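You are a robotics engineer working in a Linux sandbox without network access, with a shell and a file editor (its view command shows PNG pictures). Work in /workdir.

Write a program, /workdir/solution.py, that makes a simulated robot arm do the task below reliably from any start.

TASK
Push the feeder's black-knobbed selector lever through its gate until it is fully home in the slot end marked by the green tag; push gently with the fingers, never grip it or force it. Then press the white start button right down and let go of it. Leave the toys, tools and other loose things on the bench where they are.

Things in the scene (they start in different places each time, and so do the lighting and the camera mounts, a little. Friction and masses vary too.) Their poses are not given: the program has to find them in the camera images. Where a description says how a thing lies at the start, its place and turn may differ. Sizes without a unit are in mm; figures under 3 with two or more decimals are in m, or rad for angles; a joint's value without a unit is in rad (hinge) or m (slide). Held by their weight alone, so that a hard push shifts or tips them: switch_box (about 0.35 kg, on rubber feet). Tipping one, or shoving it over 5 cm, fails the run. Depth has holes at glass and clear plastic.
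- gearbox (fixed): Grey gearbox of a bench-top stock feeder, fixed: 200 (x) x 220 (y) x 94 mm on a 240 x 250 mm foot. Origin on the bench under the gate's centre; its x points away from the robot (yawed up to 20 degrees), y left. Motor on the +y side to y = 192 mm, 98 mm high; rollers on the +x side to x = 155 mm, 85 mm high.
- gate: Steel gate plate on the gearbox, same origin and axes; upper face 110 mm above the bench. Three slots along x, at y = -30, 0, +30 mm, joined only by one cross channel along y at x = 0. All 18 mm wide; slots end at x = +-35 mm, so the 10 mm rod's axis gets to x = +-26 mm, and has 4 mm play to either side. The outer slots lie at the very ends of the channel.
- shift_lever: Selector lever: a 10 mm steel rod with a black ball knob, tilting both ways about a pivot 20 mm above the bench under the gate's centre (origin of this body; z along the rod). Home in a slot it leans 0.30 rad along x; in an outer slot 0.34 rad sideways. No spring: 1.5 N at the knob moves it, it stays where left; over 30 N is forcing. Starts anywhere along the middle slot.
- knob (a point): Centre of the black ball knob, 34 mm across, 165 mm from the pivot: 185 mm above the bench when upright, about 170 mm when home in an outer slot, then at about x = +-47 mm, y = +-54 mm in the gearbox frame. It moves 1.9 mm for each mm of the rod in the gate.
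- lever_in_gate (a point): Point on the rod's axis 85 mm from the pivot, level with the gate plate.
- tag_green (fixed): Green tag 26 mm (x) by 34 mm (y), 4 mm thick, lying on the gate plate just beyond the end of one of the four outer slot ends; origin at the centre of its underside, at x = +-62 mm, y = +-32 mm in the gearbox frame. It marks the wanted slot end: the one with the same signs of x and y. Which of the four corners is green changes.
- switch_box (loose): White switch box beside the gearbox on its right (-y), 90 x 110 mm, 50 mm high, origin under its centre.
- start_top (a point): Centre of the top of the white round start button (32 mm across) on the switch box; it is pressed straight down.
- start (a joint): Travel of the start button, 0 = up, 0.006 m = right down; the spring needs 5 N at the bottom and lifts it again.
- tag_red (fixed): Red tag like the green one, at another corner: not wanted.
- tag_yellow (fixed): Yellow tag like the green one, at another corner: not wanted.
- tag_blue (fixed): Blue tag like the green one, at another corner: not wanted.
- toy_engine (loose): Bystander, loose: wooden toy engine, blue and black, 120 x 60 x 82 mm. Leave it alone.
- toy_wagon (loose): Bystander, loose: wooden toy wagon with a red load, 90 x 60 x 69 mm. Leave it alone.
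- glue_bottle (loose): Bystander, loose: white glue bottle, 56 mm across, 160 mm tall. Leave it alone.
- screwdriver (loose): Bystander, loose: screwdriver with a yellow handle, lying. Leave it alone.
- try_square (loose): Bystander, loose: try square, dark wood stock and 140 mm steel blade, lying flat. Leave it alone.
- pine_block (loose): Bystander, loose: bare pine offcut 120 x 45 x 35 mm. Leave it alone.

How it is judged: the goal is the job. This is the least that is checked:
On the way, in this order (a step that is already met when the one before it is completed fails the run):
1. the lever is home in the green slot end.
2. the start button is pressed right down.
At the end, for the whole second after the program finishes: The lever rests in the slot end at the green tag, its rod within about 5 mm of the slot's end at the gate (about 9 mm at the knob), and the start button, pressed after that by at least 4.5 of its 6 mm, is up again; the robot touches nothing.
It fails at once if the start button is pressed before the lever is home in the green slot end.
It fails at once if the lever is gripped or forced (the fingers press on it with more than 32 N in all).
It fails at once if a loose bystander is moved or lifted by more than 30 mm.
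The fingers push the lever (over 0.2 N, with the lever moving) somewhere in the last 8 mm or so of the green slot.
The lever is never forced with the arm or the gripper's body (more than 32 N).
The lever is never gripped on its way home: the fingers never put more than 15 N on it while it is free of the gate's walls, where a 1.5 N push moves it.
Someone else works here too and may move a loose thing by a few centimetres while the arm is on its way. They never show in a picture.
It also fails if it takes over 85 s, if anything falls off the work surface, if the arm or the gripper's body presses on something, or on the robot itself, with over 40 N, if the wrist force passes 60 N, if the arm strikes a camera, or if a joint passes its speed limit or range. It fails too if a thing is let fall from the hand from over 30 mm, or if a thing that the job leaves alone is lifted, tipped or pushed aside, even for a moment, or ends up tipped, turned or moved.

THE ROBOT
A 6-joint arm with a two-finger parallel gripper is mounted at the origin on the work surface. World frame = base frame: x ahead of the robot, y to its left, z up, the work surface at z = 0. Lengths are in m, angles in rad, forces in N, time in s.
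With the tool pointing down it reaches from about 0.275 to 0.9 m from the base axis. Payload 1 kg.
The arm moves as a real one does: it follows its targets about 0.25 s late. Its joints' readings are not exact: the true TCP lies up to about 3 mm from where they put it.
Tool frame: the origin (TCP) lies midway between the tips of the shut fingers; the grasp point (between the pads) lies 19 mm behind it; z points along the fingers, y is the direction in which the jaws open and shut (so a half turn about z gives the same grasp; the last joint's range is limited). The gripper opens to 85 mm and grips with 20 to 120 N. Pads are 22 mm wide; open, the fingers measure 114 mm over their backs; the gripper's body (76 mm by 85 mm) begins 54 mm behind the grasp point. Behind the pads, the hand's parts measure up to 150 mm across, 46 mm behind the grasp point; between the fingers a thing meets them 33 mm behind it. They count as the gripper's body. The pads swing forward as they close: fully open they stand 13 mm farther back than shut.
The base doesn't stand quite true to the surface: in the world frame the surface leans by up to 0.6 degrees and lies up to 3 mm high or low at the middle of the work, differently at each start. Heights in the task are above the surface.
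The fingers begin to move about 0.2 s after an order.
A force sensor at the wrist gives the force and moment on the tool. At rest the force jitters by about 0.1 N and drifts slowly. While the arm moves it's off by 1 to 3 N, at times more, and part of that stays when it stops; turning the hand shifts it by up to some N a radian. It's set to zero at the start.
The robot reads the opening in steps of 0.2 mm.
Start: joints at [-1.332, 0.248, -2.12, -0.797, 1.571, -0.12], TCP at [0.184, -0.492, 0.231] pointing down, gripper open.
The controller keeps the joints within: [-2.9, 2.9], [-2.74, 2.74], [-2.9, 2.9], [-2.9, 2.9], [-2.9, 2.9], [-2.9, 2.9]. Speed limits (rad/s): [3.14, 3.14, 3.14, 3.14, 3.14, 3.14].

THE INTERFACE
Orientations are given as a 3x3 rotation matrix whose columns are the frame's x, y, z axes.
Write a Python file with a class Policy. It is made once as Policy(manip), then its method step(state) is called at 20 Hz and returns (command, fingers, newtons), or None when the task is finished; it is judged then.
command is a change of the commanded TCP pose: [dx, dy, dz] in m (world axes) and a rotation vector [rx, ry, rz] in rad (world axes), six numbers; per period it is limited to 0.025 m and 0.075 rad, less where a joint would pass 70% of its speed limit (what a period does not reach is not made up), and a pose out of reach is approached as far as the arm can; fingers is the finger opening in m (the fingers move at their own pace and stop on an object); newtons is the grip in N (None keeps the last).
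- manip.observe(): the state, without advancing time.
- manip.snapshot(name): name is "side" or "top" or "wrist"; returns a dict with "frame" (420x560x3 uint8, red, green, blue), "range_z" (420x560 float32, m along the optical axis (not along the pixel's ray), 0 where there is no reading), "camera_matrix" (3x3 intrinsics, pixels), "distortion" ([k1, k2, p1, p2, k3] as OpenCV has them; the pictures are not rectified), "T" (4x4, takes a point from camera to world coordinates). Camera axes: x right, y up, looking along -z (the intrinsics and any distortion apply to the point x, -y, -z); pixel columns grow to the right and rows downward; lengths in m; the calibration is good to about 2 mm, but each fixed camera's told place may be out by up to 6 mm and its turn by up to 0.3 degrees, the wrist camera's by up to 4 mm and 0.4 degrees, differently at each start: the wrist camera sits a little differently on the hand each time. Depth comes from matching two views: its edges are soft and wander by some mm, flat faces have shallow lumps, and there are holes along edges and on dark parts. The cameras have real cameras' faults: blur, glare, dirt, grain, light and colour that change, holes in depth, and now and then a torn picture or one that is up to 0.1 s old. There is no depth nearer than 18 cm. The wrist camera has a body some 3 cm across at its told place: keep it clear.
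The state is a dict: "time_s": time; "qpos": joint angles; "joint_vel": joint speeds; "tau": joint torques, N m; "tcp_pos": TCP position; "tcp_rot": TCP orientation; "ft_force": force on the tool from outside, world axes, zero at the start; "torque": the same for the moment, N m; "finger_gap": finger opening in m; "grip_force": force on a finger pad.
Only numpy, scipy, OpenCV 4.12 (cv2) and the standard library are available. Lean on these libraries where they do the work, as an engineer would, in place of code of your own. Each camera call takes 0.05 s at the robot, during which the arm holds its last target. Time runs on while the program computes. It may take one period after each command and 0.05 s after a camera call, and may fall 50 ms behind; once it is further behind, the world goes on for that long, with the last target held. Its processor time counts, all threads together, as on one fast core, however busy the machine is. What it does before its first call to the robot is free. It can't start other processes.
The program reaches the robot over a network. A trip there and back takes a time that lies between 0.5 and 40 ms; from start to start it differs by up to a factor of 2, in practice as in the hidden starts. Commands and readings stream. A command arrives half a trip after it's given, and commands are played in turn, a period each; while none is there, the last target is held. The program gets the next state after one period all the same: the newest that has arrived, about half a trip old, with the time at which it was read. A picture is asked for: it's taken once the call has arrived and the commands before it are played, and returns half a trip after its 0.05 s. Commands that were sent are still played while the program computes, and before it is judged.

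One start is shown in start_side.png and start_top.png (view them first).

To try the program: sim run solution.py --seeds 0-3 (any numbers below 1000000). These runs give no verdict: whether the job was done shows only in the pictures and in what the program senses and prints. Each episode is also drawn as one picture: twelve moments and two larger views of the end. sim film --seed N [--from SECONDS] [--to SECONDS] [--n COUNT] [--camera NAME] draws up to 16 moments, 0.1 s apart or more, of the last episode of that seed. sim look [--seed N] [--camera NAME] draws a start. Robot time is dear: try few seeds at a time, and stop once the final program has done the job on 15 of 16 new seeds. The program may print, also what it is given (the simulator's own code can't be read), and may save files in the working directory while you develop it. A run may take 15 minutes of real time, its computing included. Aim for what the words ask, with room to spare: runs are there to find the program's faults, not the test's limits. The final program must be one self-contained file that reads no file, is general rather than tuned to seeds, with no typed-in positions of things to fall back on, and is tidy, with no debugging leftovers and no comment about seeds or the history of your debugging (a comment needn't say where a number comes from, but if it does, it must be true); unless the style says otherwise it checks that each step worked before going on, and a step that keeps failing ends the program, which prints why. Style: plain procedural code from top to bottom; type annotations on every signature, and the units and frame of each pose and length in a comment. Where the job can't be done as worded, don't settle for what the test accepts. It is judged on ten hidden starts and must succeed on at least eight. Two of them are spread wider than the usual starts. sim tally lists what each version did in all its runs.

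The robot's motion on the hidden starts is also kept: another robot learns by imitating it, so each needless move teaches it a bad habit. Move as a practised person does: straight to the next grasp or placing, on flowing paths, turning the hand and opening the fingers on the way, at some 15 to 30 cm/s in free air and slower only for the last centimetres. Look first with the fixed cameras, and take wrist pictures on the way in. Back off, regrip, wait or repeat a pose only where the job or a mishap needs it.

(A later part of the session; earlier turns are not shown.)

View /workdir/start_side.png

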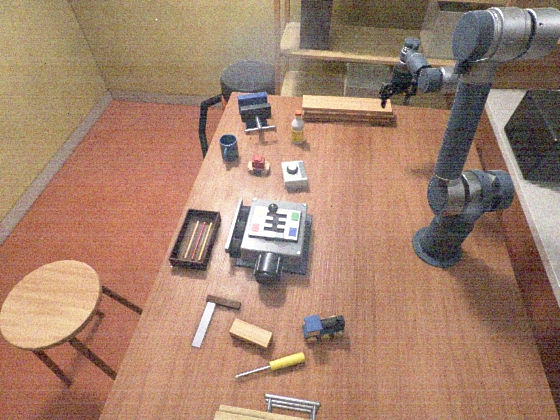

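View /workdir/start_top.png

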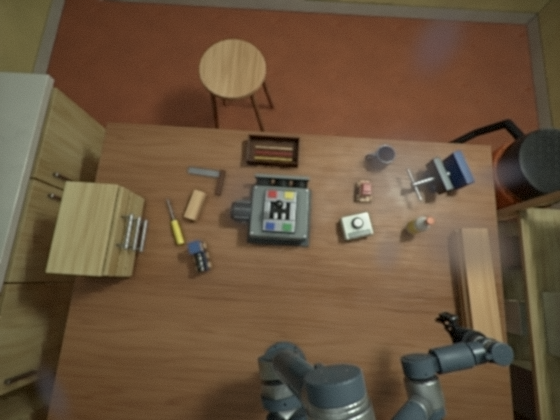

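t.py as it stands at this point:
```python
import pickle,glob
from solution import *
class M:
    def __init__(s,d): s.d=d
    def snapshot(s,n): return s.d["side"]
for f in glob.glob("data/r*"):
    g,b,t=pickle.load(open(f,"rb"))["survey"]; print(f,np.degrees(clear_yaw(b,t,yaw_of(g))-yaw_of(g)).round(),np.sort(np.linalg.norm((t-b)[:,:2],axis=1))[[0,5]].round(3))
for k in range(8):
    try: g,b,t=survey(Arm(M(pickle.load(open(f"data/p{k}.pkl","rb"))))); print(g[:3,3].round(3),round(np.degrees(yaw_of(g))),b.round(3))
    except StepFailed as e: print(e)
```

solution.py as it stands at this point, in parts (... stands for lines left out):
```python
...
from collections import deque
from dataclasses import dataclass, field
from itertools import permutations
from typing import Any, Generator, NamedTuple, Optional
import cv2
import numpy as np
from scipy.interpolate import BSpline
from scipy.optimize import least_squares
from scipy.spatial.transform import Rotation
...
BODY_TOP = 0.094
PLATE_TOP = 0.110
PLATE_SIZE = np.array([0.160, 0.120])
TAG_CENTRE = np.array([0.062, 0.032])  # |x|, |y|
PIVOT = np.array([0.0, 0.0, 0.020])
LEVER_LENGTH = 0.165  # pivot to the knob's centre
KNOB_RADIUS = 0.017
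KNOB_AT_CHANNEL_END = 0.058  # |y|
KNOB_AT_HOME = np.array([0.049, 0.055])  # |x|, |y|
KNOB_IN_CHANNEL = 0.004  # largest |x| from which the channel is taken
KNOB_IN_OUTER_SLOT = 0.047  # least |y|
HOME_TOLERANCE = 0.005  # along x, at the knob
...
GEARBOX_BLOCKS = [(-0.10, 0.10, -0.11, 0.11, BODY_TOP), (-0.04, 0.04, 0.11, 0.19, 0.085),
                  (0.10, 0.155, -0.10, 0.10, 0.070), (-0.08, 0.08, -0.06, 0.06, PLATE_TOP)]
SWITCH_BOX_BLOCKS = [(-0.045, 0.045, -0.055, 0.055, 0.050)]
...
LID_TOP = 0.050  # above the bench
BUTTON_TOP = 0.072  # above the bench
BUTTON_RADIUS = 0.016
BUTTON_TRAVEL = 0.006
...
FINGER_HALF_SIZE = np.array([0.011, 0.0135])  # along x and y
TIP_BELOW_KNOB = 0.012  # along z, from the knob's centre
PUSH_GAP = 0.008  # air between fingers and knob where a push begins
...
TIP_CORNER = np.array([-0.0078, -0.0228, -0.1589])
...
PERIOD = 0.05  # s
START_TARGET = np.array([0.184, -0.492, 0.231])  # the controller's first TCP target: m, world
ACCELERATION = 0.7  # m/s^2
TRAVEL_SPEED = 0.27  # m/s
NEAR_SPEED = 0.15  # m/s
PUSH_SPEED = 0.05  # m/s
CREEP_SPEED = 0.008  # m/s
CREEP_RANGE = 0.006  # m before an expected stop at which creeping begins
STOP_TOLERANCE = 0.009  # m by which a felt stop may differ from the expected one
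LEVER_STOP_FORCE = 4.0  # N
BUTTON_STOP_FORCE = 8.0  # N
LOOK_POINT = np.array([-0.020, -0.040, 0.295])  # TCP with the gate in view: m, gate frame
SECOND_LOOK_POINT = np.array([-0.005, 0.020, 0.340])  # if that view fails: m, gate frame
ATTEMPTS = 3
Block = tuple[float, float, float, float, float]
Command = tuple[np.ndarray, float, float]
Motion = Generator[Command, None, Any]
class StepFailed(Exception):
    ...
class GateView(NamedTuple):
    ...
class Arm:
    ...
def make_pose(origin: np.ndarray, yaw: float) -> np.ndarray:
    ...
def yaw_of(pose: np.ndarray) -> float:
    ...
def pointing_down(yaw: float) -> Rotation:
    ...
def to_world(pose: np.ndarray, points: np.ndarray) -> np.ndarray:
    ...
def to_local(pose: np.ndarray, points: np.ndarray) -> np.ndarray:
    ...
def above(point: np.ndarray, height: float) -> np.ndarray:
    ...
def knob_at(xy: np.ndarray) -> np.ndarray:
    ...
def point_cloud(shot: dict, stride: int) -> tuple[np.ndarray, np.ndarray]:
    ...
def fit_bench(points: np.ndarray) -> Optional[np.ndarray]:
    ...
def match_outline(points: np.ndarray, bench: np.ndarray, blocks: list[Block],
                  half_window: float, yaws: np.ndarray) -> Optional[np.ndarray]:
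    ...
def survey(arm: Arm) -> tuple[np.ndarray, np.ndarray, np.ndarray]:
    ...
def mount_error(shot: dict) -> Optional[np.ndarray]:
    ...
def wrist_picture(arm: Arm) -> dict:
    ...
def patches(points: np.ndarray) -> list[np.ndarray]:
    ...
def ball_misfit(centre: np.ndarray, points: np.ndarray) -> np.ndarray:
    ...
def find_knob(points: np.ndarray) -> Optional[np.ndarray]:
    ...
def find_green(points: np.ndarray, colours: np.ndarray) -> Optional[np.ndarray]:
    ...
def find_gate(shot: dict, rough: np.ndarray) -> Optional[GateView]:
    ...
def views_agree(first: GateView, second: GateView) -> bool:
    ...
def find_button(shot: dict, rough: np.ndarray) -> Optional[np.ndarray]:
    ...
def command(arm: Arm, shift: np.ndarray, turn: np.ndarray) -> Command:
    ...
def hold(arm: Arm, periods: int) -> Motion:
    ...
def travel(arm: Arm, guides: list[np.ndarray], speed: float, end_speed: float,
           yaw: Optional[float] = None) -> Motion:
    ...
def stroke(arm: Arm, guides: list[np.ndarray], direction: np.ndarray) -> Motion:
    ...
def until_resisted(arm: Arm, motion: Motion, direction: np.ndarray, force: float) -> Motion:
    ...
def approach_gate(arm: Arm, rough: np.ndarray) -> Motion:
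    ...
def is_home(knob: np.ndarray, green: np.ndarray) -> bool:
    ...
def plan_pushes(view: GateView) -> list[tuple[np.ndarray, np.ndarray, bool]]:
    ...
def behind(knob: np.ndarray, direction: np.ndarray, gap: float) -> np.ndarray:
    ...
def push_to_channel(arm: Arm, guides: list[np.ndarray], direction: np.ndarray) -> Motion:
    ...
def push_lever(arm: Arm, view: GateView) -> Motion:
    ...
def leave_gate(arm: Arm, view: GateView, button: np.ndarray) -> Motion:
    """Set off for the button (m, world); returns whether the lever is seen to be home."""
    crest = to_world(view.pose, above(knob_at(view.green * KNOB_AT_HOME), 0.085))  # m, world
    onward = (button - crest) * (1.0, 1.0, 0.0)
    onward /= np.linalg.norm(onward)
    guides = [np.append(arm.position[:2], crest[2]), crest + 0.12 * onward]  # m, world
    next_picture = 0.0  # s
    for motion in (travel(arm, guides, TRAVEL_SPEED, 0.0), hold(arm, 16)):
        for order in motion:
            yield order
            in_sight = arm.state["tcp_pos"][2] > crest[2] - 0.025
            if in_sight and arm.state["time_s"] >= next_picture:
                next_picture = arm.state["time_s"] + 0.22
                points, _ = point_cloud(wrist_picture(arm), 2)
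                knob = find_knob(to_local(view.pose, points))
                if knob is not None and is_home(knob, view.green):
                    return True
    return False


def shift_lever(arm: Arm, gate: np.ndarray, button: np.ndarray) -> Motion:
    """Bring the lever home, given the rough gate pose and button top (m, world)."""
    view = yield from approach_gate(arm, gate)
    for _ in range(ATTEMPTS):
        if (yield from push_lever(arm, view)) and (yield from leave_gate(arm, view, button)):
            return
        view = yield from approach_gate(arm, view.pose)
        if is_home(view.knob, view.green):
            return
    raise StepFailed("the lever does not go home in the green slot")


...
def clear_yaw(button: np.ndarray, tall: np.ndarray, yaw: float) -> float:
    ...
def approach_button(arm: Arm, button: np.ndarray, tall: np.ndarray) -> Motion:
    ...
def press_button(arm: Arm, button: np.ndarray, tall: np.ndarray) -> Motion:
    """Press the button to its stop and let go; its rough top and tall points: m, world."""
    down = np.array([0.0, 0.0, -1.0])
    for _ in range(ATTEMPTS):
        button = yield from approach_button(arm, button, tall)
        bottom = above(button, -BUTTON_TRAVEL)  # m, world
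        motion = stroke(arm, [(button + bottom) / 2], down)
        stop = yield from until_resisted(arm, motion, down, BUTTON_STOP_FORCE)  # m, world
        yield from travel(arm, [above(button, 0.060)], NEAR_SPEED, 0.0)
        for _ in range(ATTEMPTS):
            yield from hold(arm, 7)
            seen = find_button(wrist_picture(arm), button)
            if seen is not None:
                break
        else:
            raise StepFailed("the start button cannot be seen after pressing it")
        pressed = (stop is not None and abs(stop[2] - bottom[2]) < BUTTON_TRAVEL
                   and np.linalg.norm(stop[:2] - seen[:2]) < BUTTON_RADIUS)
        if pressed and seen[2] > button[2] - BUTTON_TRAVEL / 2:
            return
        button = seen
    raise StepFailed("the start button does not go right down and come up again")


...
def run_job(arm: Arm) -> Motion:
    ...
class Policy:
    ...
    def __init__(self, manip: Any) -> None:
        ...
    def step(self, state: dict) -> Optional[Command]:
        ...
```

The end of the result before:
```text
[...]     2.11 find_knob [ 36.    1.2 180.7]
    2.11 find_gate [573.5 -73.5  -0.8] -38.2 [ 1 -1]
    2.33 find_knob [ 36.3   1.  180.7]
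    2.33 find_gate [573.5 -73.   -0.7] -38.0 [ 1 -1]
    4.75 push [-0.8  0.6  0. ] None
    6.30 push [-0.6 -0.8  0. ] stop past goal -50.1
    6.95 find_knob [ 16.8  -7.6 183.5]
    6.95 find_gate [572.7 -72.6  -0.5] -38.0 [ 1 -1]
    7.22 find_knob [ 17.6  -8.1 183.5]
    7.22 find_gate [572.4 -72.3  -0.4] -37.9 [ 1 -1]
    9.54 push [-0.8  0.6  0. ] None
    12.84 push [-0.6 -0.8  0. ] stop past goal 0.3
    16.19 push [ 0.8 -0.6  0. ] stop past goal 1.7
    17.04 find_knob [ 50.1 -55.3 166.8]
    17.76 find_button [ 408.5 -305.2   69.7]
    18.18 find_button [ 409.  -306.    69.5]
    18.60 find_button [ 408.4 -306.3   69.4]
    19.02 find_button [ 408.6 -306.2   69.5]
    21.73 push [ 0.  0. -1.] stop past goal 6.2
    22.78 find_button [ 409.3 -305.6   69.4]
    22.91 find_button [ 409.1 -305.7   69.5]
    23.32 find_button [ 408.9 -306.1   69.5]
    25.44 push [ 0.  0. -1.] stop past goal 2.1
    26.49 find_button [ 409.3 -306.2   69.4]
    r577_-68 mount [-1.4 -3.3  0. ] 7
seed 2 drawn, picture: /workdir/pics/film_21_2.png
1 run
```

```bash
cd /workdir; head -7 ed.py > ed3.py; cat >> ed3.py <<'E'
rep('''is_home(knob, view.green):
                    return True''','''is_home(knob, view.green):
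                    print(f"Lever home: knob at {np.round(knob[:2] * 1000)} mm, gate frame.")
                    return True''')
rep('''        view = yield from approach_gate(arm, view.pose)
''','''        print("Lever not confirmed home: looking again.")
        view = yield from approach_gate(arm, view.pose)
''')
rep('''BUTTON_TRAVEL / 2:
            return
''','''BUTTON_TRAVEL / 2:
            print("Start button pressed to its stop and up again.")
            return
        print("Press not confirmed.")
''')
open('solution.py','w').write(s)
E
python3 ed3.py; sed -n '/^# -* the lever/,$p' solution.py; sim run solution.py --seeds 100-107
```

```text
# ---------------------------------------------------------------- the lever

def approach_gate(arm: Arm, rough: np.ndarray) -> Motion:
    """Fly over the rough gate pose (m, world) until two pictures agree; returns the view."""
    target = to_world(rough, LOOK_POINT)  # m, world
    second_target = to_world(rough, SECOND_LOOK_POINT)  # m, world
    crest = np.append((arm.position[:2] + target[:2]) / 2, target[2])  # m, world
    views: list[GateView] = []
    next_picture = 0.0  # s
    for motion in (travel(arm, [crest, target], TRAVEL_SPEED, 0.0, yaw_of(rough)), hold(arm, 12),
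                   travel(arm, [second_target], NEAR_SPEED, 0.0), hold(arm, 30)):
        for order in motion:
            yield order
            in_sight = np.linalg.norm(arm.state["tcp_pos"] - target) < 0.11
            if in_sight and arm.state["time_s"] >= next_picture:
                next_picture = arm.state["time_s"] + 0.22
                view = find_gate(wrist_picture(arm), rough)
                if view is None:
                    continue
                if any(views_agree(view, earlier) for earlier in views):
                    return view
                views.append(view)
    raise StepFailed("the wrist camera does not show the gate, the knob and the green tag")


def is_home(knob: np.ndarray, green: np.ndarray) -> bool:
    """Whether the knob (m, gate frame) is at the end of the green slot."""
    x, y = knob[:2] * green
    return bool(x > KNOB_AT_HOME[0] - HOME_TOLERANCE and y > KNOB_IN_OUTER_SLOT)


def plan_pushes(view: GateView) -> list[tuple[np.ndarray, np.ndarray, bool]]:
    """The pushes still needed: direction, knob's goal (m, gate frame), whether at a stop."""
    x, y = view.knob[:2]  # m, gate frame
    sign_x, sign_y = view.green
    pushes = []
    if y * sign_y < KNOB_IN_OUTER_SLOT:
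        if abs(x) > KNOB_IN_CHANNEL:
            pushes.append((np.array([-np.sign(x), 0.0, 0.0]), knob_at(np.array([0.0, y])), False))
            x = 0.0
        channel_end = knob_at(np.array([x, sign_y * KNOB_AT_CHANNEL_END]))
        pushes.append((np.array([0.0, sign_y, 0.0]), channel_end, True))
    pushes.append((np.array([sign_x, 0.0, 0.0]), knob_at(view.green * KNOB_AT_HOME), True))
    return pushes


def behind(knob: np.ndarray, direction: np.ndarray, gap: float) -> np.ndarray:
    """TCP that leaves gap (m) to a knob to be pushed along direction (m, gate frame)."""
    reach = KNOB_RADIUS + FINGER_HALF_SIZE @ np.abs(direction[:2]) + gap  # m
    return above(knob - direction * reach, -TIP_BELOW_KNOB)


def push_to_channel(arm: Arm, guides: list[np.ndarray], direction: np.ndarray) -> Motion:
    """Go by the guides (m, world) and let the arm catch up along direction (world)."""
    yield from travel(arm, guides, PUSH_SPEED, 0.0)
    for order in hold(arm, 10):
        if (guides[-1] - arm.state["tcp_pos"]) @ direction < 0.004:
            break
        yield order


def push_lever(arm: Arm, view: GateView) -> Motion:
    """Make the planned pushes and rise clear; returns whether each ended where it should."""
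    gate = view.pose  # gate to world, m
    knob = view.knob  # m, gate frame
    previous = None
    as_planned = True
    for direction, goal, at_stop in plan_pushes(view):
        # Come down behind the knob, or swing round it from the last push (m, gate frame).
        run_up = behind(knob, direction, PUSH_GAP + 0.008)
        if previous is None:
            guides = [above(run_up, 0.085), above(run_up, 0.030), run_up]
        else:
            backed_off = behind(knob, previous, PUSH_GAP + 0.004)
            guides = [backed_off, backed_off + (run_up - knob) * np.abs(direction), run_up]
        guides.append(behind(knob, direction, PUSH_GAP))
        yield from travel(arm, [to_world(gate, guide) for guide in guides],
                          NEAR_SPEED, PUSH_SPEED, yaw_of(gate))

        # Follow the knob's arc (m, world).
        arc = [to_world(gate, behind(point, direction, 0.0))
               for point in (knob_at((knob[:2] + goal[:2]) / 2), goal)]
        if (goal - knob) @ direction < 3 * CREEP_RANGE:
            arc = arc[-1:]
        heading = gate[:3, :3] @ direction
        motion = stroke(arm, arc, heading) if at_stop else push_to_channel(arm, arc, heading)
        stop = yield from until_resisted(arm, motion, heading, LEVER_STOP_FORCE)  # m, world
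        if at_stop:
            as_planned = stop is not None and abs((stop - arc[-1]) @ heading) < STOP_TOLERANCE
        else:
            as_planned = stop is None
        knob, previous = goal, direction
        if not as_planned:
            break
    clear = arm.position - heading * PUSH_GAP  # m, world
    yield from travel(arm, [clear, above(clear, 0.035)], NEAR_SPEED, NEAR_SPEED)
    return as_planned


def leave_gate(arm: Arm, view: GateView, button: np.ndarray) -> Motion:
    """Set off for the button (m, world); returns whether the lever is seen to be home."""
    crest = to_world(view.pose, above(knob_at(view.green * KNOB_AT_HOME), 0.085))  # m, world
    onward = (button - crest) * (1.0, 1.0, 0.0)
    onward /= np.linalg.norm(onward)
    guides = [np.append(arm.position[:2], crest[2]), crest + 0.12 * onward]  # m, world
    next_picture = 0.0  # s
    for motion in (travel(arm, guides, TRAVEL_SPEED, 0.0), hold(arm, 16)):
        for order in motion:
            yield order
            in_sight = arm.state["tcp_pos"][2] > crest[2] - 0.025
            if in_sight and arm.state["time_s"] >= next_picture:
                next_picture = arm.state["time_s"] + 0.22
                points, _ = point_cloud(wrist_picture(arm), 2)
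                knob = find_knob(to_local(view.pose, points))
                if knob is not None and is_home(knob, view.green):
                    print(f"Lever home: knob at {np.round(knob[:2] * 1000)} mm, gate frame.")
                    return True
    return False


def shift_lever(arm: Arm, gate: np.ndarray, button: np.ndarray) -> Motion:
    """Bring the lever home, given the rough gate pose and button top (m, world)."""
    view = yield from approach_gate(arm, gate)
    for _ in range(ATTEMPTS):
        if (yield from push_lever(arm, view)) and (yield from leave_gate(arm, view, button)):
            return
        print("Lever not confirmed home: looking again.")
        view = yield from approach_gate(arm, view.pose)
        if is_home(view.knob, view.green):
            return
    raise StepFailed("the lever does not go home in the green slot")


# ---------------------------------------------------------------- the button

def clear_yaw(button: np.ndarray, tall: np.ndarray, yaw: float) -> float:
    """The yaw (rad, world) nearest the given one that keeps the knuckles off tall points.

    The button's top and the tall points are in m, world.
    """
    offsets = tall[:, :2] - button[:2]  # m, world axes
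    turns = np.radians([0, 20, -20, 40, -40, 60, -60, 80, -80])
    room = []  # m from the line through the knuckles
    for turn in turns:
        jaw_axis = np.array([-np.sin(yaw + turn), np.cos(yaw + turn)])
        nearest = np.outer(np.clip(offsets @ jaw_axis, -0.05, 0.05), jaw_axis)
        gaps = np.sort(np.linalg.norm(offsets - nearest, axis=1))  # m
        room.append(gaps[5:].min(initial=0.07))  # the nearest few may be stray readings
    return float(yaw + turns[np.argmax(room)])


def approach_button(arm: Arm, button: np.ndarray, tall: np.ndarray) -> Motion:
    """Come down over the button, following it if it has moved; returns its top.

    The button's top, given roughly, and the tall points are in m, world.
    """
    sightings = 0
    next_picture = 0.0  # s
    deadline = arm.state["time_s"] + 8.0  # s
    replan = True
    while arm.state["time_s"] < deadline:
        if replan:
            hover = above(button, 0.020)  # m, world
            drop = arm.position[2] - hover[2]  # m
            far = np.linalg.norm(arm.position[:2] - button[:2]) > drop
            shares = (0.9 if far else 0.6, 0.3, 0.0)
            guides = [above(hover, drop * share) for share in shares]  # m, world
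            motion = travel(arm, guides, TRAVEL_SPEED if far else NEAR_SPEED, PUSH_SPEED,
                            clear_yaw(button, tall, yaw_of(arm.rotation)))
            replan = False
        order = next(motion, None)
        if order is None and sightings >= 2:
            return button
        yield command(arm, np.zeros(3), np.zeros(3)) if order is None else order
        in_sight = np.linalg.norm(arm.state["tcp_pos"][:2] - button[:2]) < 0.13
        if in_sight and arm.state["time_s"] >= next_picture:
            next_picture = arm.state["time_s"] + 0.4
            seen = find_button(wrist_picture(arm), button)
            if seen is not None:
                replan = np.linalg.norm(seen - button) > 0.004
                sightings = 1 if replan else sightings + 1
                button = seen
    raise StepFailed("the wrist camera does not show the start button")


def press_button(arm: Arm, button: np.ndarray, tall: np.ndarray) -> Motion:
    """Press the button to its stop and let go; its rough top and tall points: m, world."""
    down = np.array([0.0, 0.0, -1.0])
    for _ in range(ATTEMPTS):
        button = yield from approach_button(arm, button, tall)
        bottom = above(button, -BUTTON_TRAVEL)  # m, world
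        motion = stroke(arm, [(button + bottom) / 2], down)
        stop = yield from until_resisted(arm, motion, down, BUTTON_STOP_FORCE)  # m, world
        yield from travel(arm, [above(button, 0.060)], NEAR_SPEED, 0.0)
        for _ in range(ATTEMPTS):
            yield from hold(arm, 7)
            seen = find_button(wrist_picture(arm), button)
            if seen is not None:
                break
        else:
            raise StepFailed("the start button cannot be seen after pressing it")
        pressed = (stop is not None and abs(stop[2] - bottom[2]) < BUTTON_TRAVEL
                   and np.linalg.norm(stop[:2] - seen[:2]) < BUTTON_RADIUS)
        if pressed and seen[2] > button[2] - BUTTON_TRAVEL / 2:
            print("Start button pressed to its stop and up again.")
            return
        print("Press not confirmed.")
        button = seen
    raise StepFailed("the start button does not go right down and come up again")


# ---------------------------------------------------------------- the job

def run_job(arm: Arm) -> Motion:
    """Look, shift the lever, press the button."""
    # Commands add to the controller's target, which the resting arm misses by some mm.
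    arm.position = START_TARGET.copy()
    arm.rotation = pointing_down(yaw_of(arm.state["tcp_rot"])).as_matrix()
    try:
        gate, button, tall = survey(arm)  # m, world
        yield from shift_lever(arm, gate, button)
        yield from press_button(arm, button, tall)
    except StepFailed as failure:
        print(f"Stopped: {failure}.")


class Policy:
    """Hands the job's commands to the robot, one each period."""

    def __init__(self, manip: Any) -> None:
        self.arm = Arm(manip)
        self.job = run_job(self.arm)

    def step(self, state: dict) -> Optional[Command]:
        self.arm.state = state
        self.arm.forces.append(np.array(state["ft_force"]))
        return next(self.job, None)
seed 100: ran (18.69 s, 0.06 s of it while the program computed)
  peaks (forces smoothed over 0.04 s; joint_speed as a share of its limit): {'wrist_N': 12.82, 'joint_speed': 0.18}
  printed:
    Lever home: knob at [-49.  55.] mm, gate frame.
    Start button pressed to its stop and up again.
seed 101: ran (19.86 s, 0.07 s of it while the program computed)
  peaks (forces smoothed over 0.04 s; joint_speed as a share of its limit): {'wrist_N': 15.98, 'joint_speed': 0.21}
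  printed:
    Lever home: knob at [-49. -54.] mm, gate frame.
    Start button pressed to its stop and up again.
seed 102: ran (18.77 s, 0.07 s of it while the program computed)
  peaks (forces smoothed over 0.04 s; joint_speed as a share of its limit): {'wrist_N': 18.16, 'joint_speed': 0.21}
  printed:
    Lever home: knob at [-49. -55.] mm, gate frame.
    Start button pressed to its stop and up again.
seed 103: ran (19.28 s, 0.07 s of it while the program computed)
  peaks (forces smoothed over 0.04 s; joint_speed as a share of its limit): {'wrist_N': 13.07, 'joint_speed': 0.21}
  printed:
    Lever home: knob at [-48. -54.] mm, gate frame.
    Start button pressed to its stop and up again.
seed 104: ran (18.08 s)
  peaks (forces smoothed over 0.04 s; joint_speed as a share of its limit): {'wrist_N': 16.81, 'joint_speed': 0.2}
  printed:
    Lever home: knob at [ 49. -55.] mm, gate frame.
    Start button pressed to its stop and up again.
seed 105: ran (20.07 s)
  peaks (forces smoothed over 0.04 s; joint_speed as a share of its limit): {'wrist_N': 15.38, 'joint_speed': 0.22}
  printed:
    Lever home: knob at [49. 55.] mm, gate frame.
    Start button pressed to its stop and up again.
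seed 106: ran (17.88 s)
  peaks (forces smoothed over 0.04 s; joint_speed as a share of its limit): {'wrist_N': 14.26, 'joint_speed': 0.18}
  printed:
    Lever home: knob at [-50.  54.] mm, gate frame.
    Start button pressed to its stop and up again.
seed 107: ran (17.32 s, 0.06 s of it while the program computed)
  peaks (forces smoothed over 0.04 s; joint_speed as a share of its limit): {'wrist_N': 15.32, 'joint_speed': 0.19}
  printed:
    Lever home: knob at [-49.  54.] mm, gate frame.
    Start button pressed to its stop and up again.
seed 100 drawn, picture: /workdir/pics/film_29_100.png
seed 101 drawn, picture: /workdir/pics/film_29_101.png
seed 102 drawn, picture: /workdir/pics/film_29_102.png
seed 103 drawn, picture: /workdir/pics/film_29_103.png
seed 104 drawn, picture: /workdir/pics/film_29_104.png
seed 105 drawn, picture: /workdir/pics/film_29_105.png
seed 106 drawn, picture: /workdir/pics/film_29_106.png
seed 107 drawn, picture: /workdir/pics/film_29_107.png
8 run
```

```bash
cd /workdir; sim run solution.py --seeds 108-115 | grep -v drawn; cat > t.py <<'E'
import cv2,glob,numpy as np
T=[];S=[]
for k in range(100,116):
    im=cv2.imread(glob.glob(f"pics/film_*_{k}.png")[0])
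    t=cv2.resize(im[810:1000,790:1090],(500,317),interpolation=cv2.INTER_CUBIC); cv2.putText(t,str(k),(5,20),0,.7,(255,255,255),2);T.append(t)
    a=im[40:225,70:230];b=im[490:675,970:1130]
    S.append(cv2.resize(np.hstack([a,cv2.convertScaleAbs(cv2.absdiff(a,b),alpha=3)]),(500,289),interpolation=cv2.INTER_CUBIC))
for n,L in (("a",T),("b",S)): cv2.imwrite(n+".png",np.vstack([np.hstack(L[i:i+4]) for i in range(0,16,4)]))
E
python3 t.py; sim tally
```

View /workdir/a.png

View /workdir/b.png

```text
seed 108: ran (19.13 s, 0.06 s of it while the program computed)
  peaks (forces smoothed over 0.04 s; joint_speed as a share of its limit): {'wrist_N': 16.07, 'joint_speed': 0.19}
  printed:
    Lever home: knob at [ 48. -56.] mm, gate frame.
    Start button pressed to its stop and up again.
seed 109: ran (19.39 s, 0.07 s of it while the program computed)
  peaks (forces smoothed over 0.04 s; joint_speed as a share of its limit): {'wrist_N': 16.28, 'joint_speed': 0.27}
  printed:
    Lever home: knob at [-49. -54.] mm, gate frame.
    Start button pressed to its stop and up again.
seed 110: ran (19.87 s, 0.07 s of it while the program computed)
  peaks (forces smoothed over 0.04 s; joint_speed as a share of its limit): {'wrist_N': 18.0, 'joint_speed': 0.2}
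  printed:
    Lever home: knob at [-51.  54.] mm, gate frame.
    Start button pressed to its stop and up again.
seed 111: ran (18.83 s, 0.05 s of it while the program computed)
  peaks (forces smoothed over 0.04 s; joint_speed as a share of its limit): {'wrist_N': 17.44, 'joint_speed': 0.2}
  printed:
    Lever home: knob at [ 49. -55.] mm, gate frame.
    Start button pressed to its stop and up again.
seed 112: ran (19.52 s)
  peaks (forces smoothed over 0.04 s; joint_speed as a share of its limit): {'wrist_N': 14.87, 'joint_speed': 0.2}
  printed:
    Lever home: knob at [ 47. -55.] mm, gate frame.
    Start button pressed to its stop and up again.
seed 113: ran (19.96 s, 0.05 s of it while the program computed)
  peaks (forces smoothed over 0.04 s; joint_speed as a share of its limit): {'wrist_N': 12.06, 'joint_speed': 0.21}
  printed:
    Lever home: knob at [-48. -54.] mm, gate frame.
    Start button pressed to its stop and up again.
seed 114: ran (18.22 s)
  peaks (forces smoothed over 0.04 s; joint_speed as a share of its limit): {'wrist_N': 11.18, 'joint_speed': 0.24}
  printed:
    Lever home: knob at [-49. -54.] mm, gate frame.
    Start button pressed to its stop and up again.
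seed 115: ran (19.27 s, 0.05 s of it while the program computed)
  peaks (forces smoothed over 0.04 s; joint_speed as a share of its limit): {'wrist_N': 13.63, 'joint_speed': 0.2}
  printed:
    Lever home: knob at [46. 55.] mm, gate frame.
    Start button pressed to its stop and up again.
8 run
version 1, probe.py: 8 runs, on seeds 0-7; peak wrist force 1 N, highest fall 0 mm, largest shift of a thing to be left alone 0 mm
version 2, probe2.py: 4 runs, on seeds 0-3; peak wrist force 1 N, highest fall 0 mm, largest shift of a thing to be left alone 0 mm
version 3, dev.py: 2 runs, on seeds 0-1; peak wrist force 14 N, highest fall 0 mm, largest shift of a thing to be left alone 0 mm
version 4, dev.py: 6 runs, on seeds 2-7; peak wrist force 19 N, highest fall 0 mm, largest shift of a thing to be left alone 0 mm
version 5, dev.py: 1 runs, on seeds 2; peak wrist force 16 N, highest fall 0 mm, largest shift of a thing to be left alone 0 mm
version 6, solution.py as it stands: 16 runs, on seeds 100-115; peak wrist force 18 N, highest fall 0 mm, largest shift of a thing to be left alone 0 mm
```

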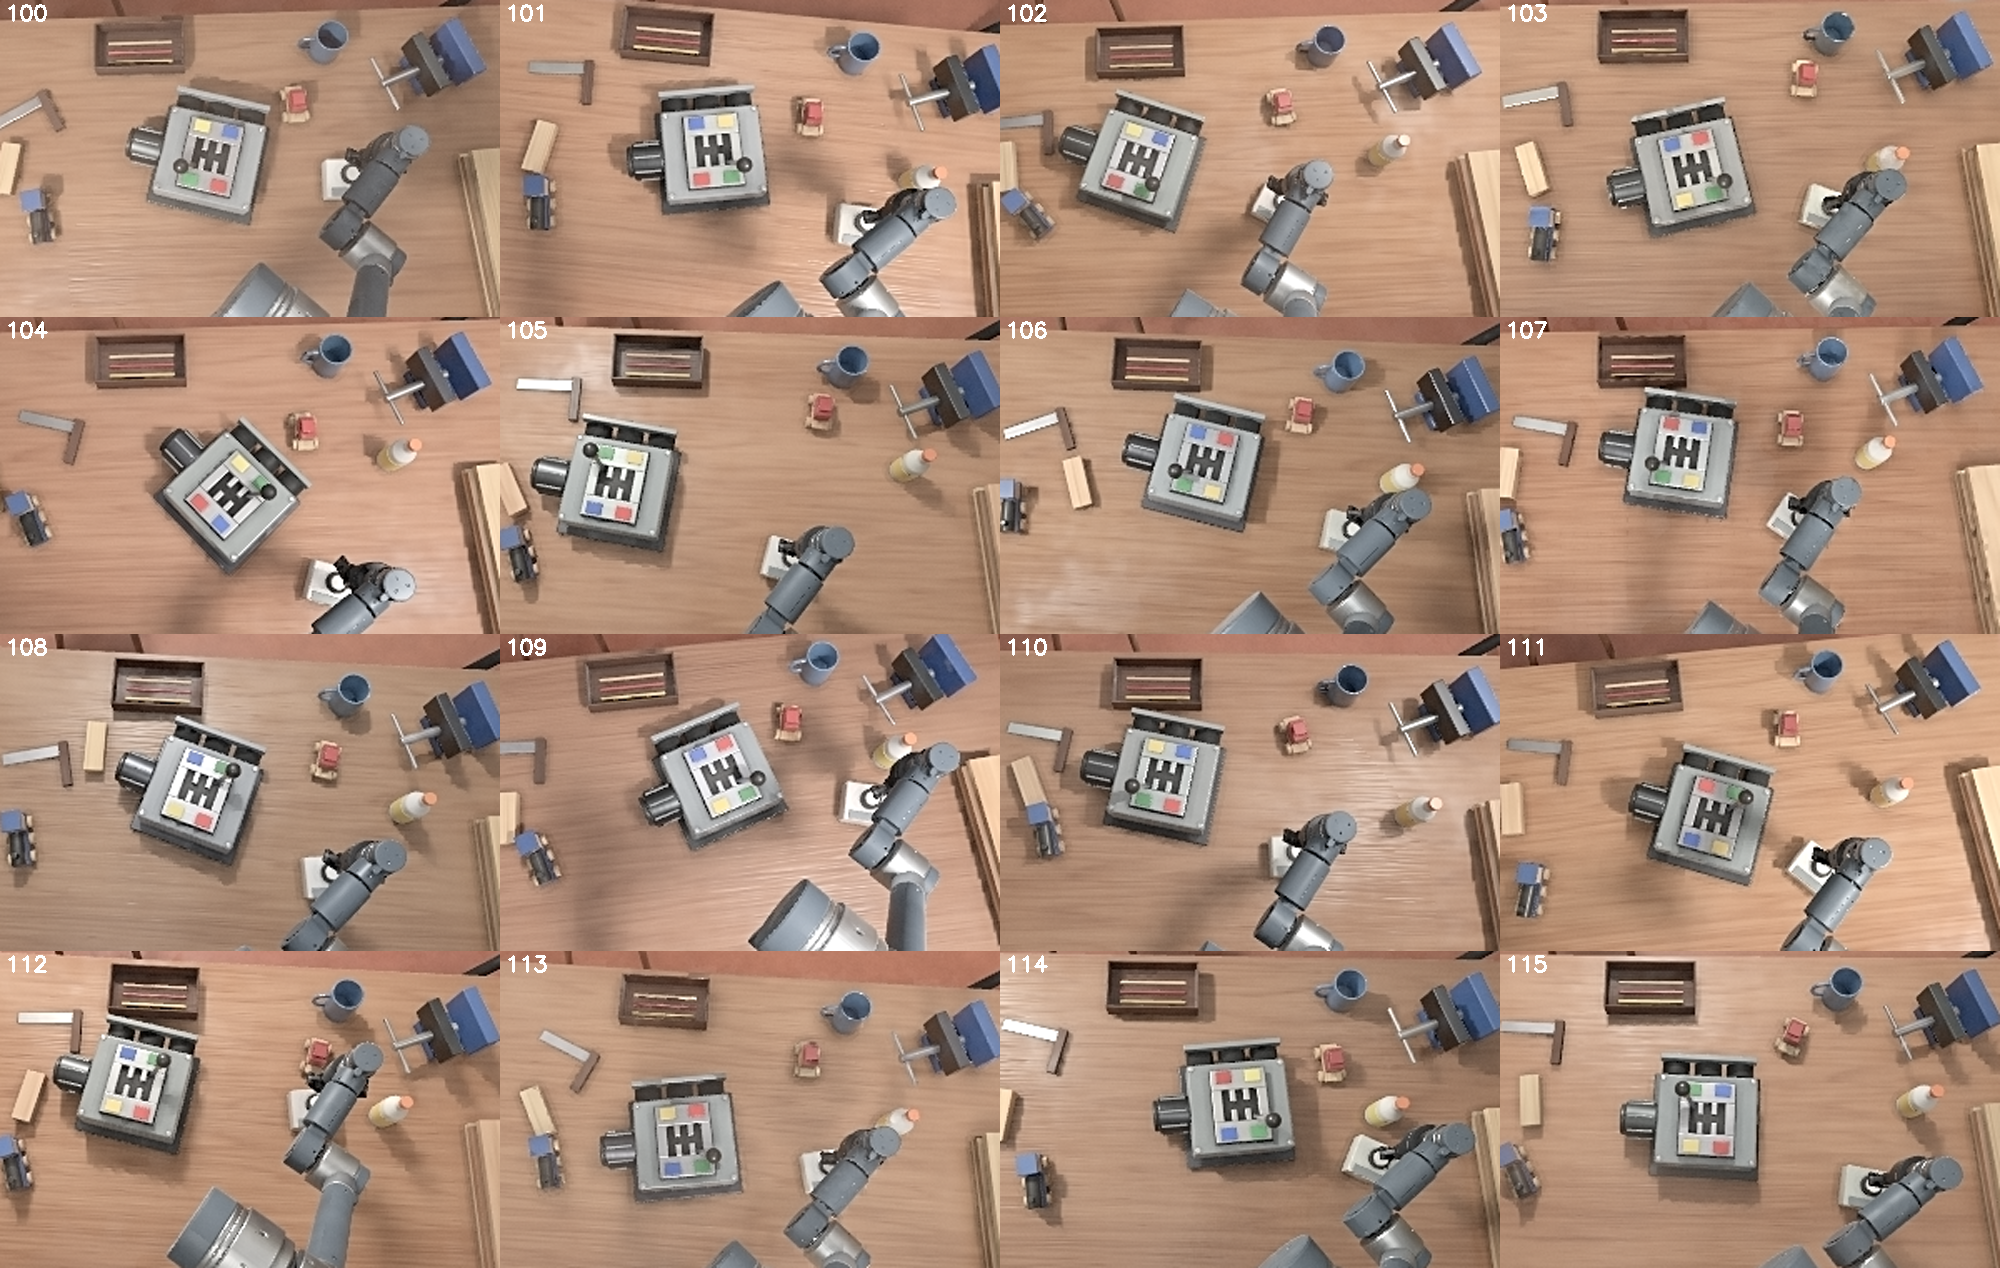

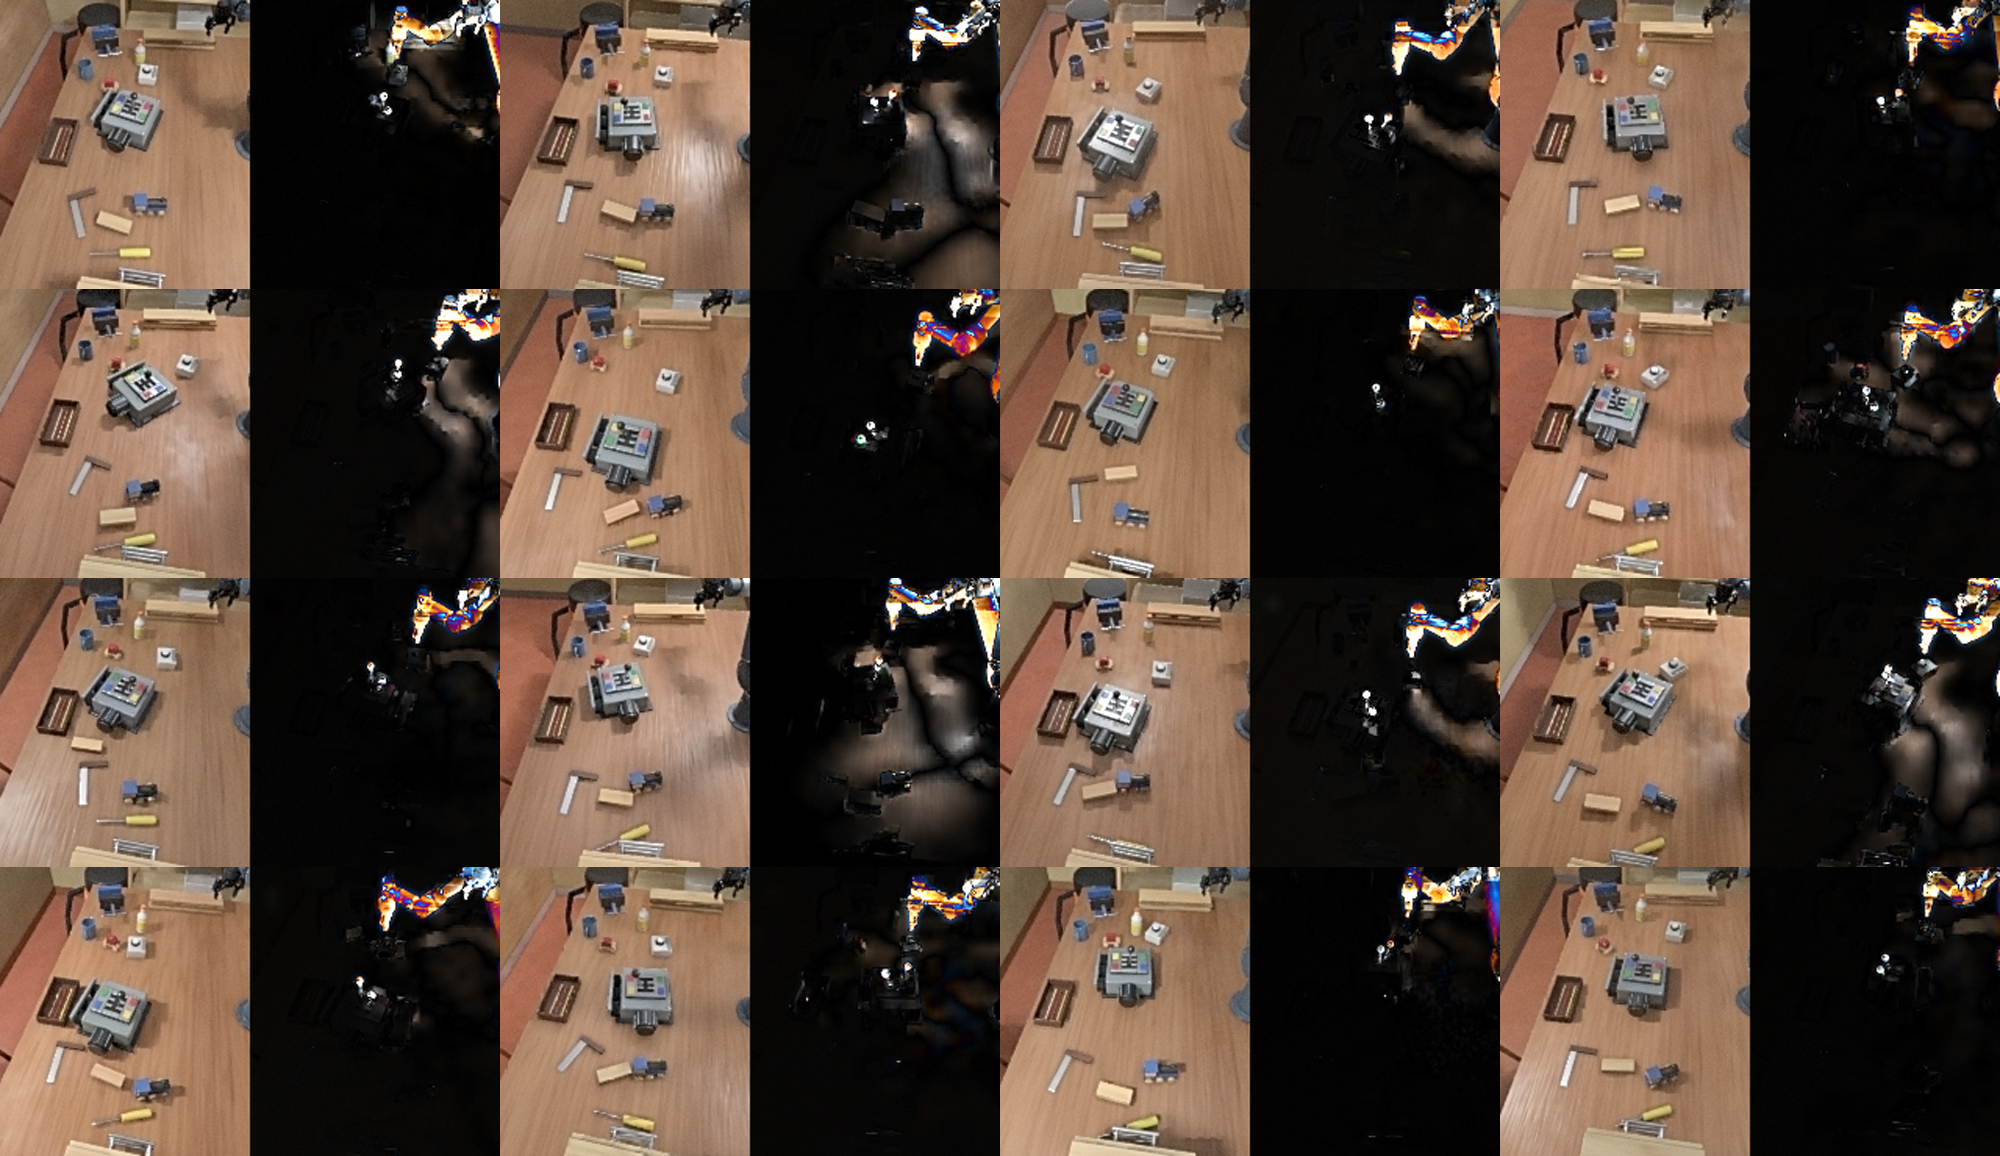

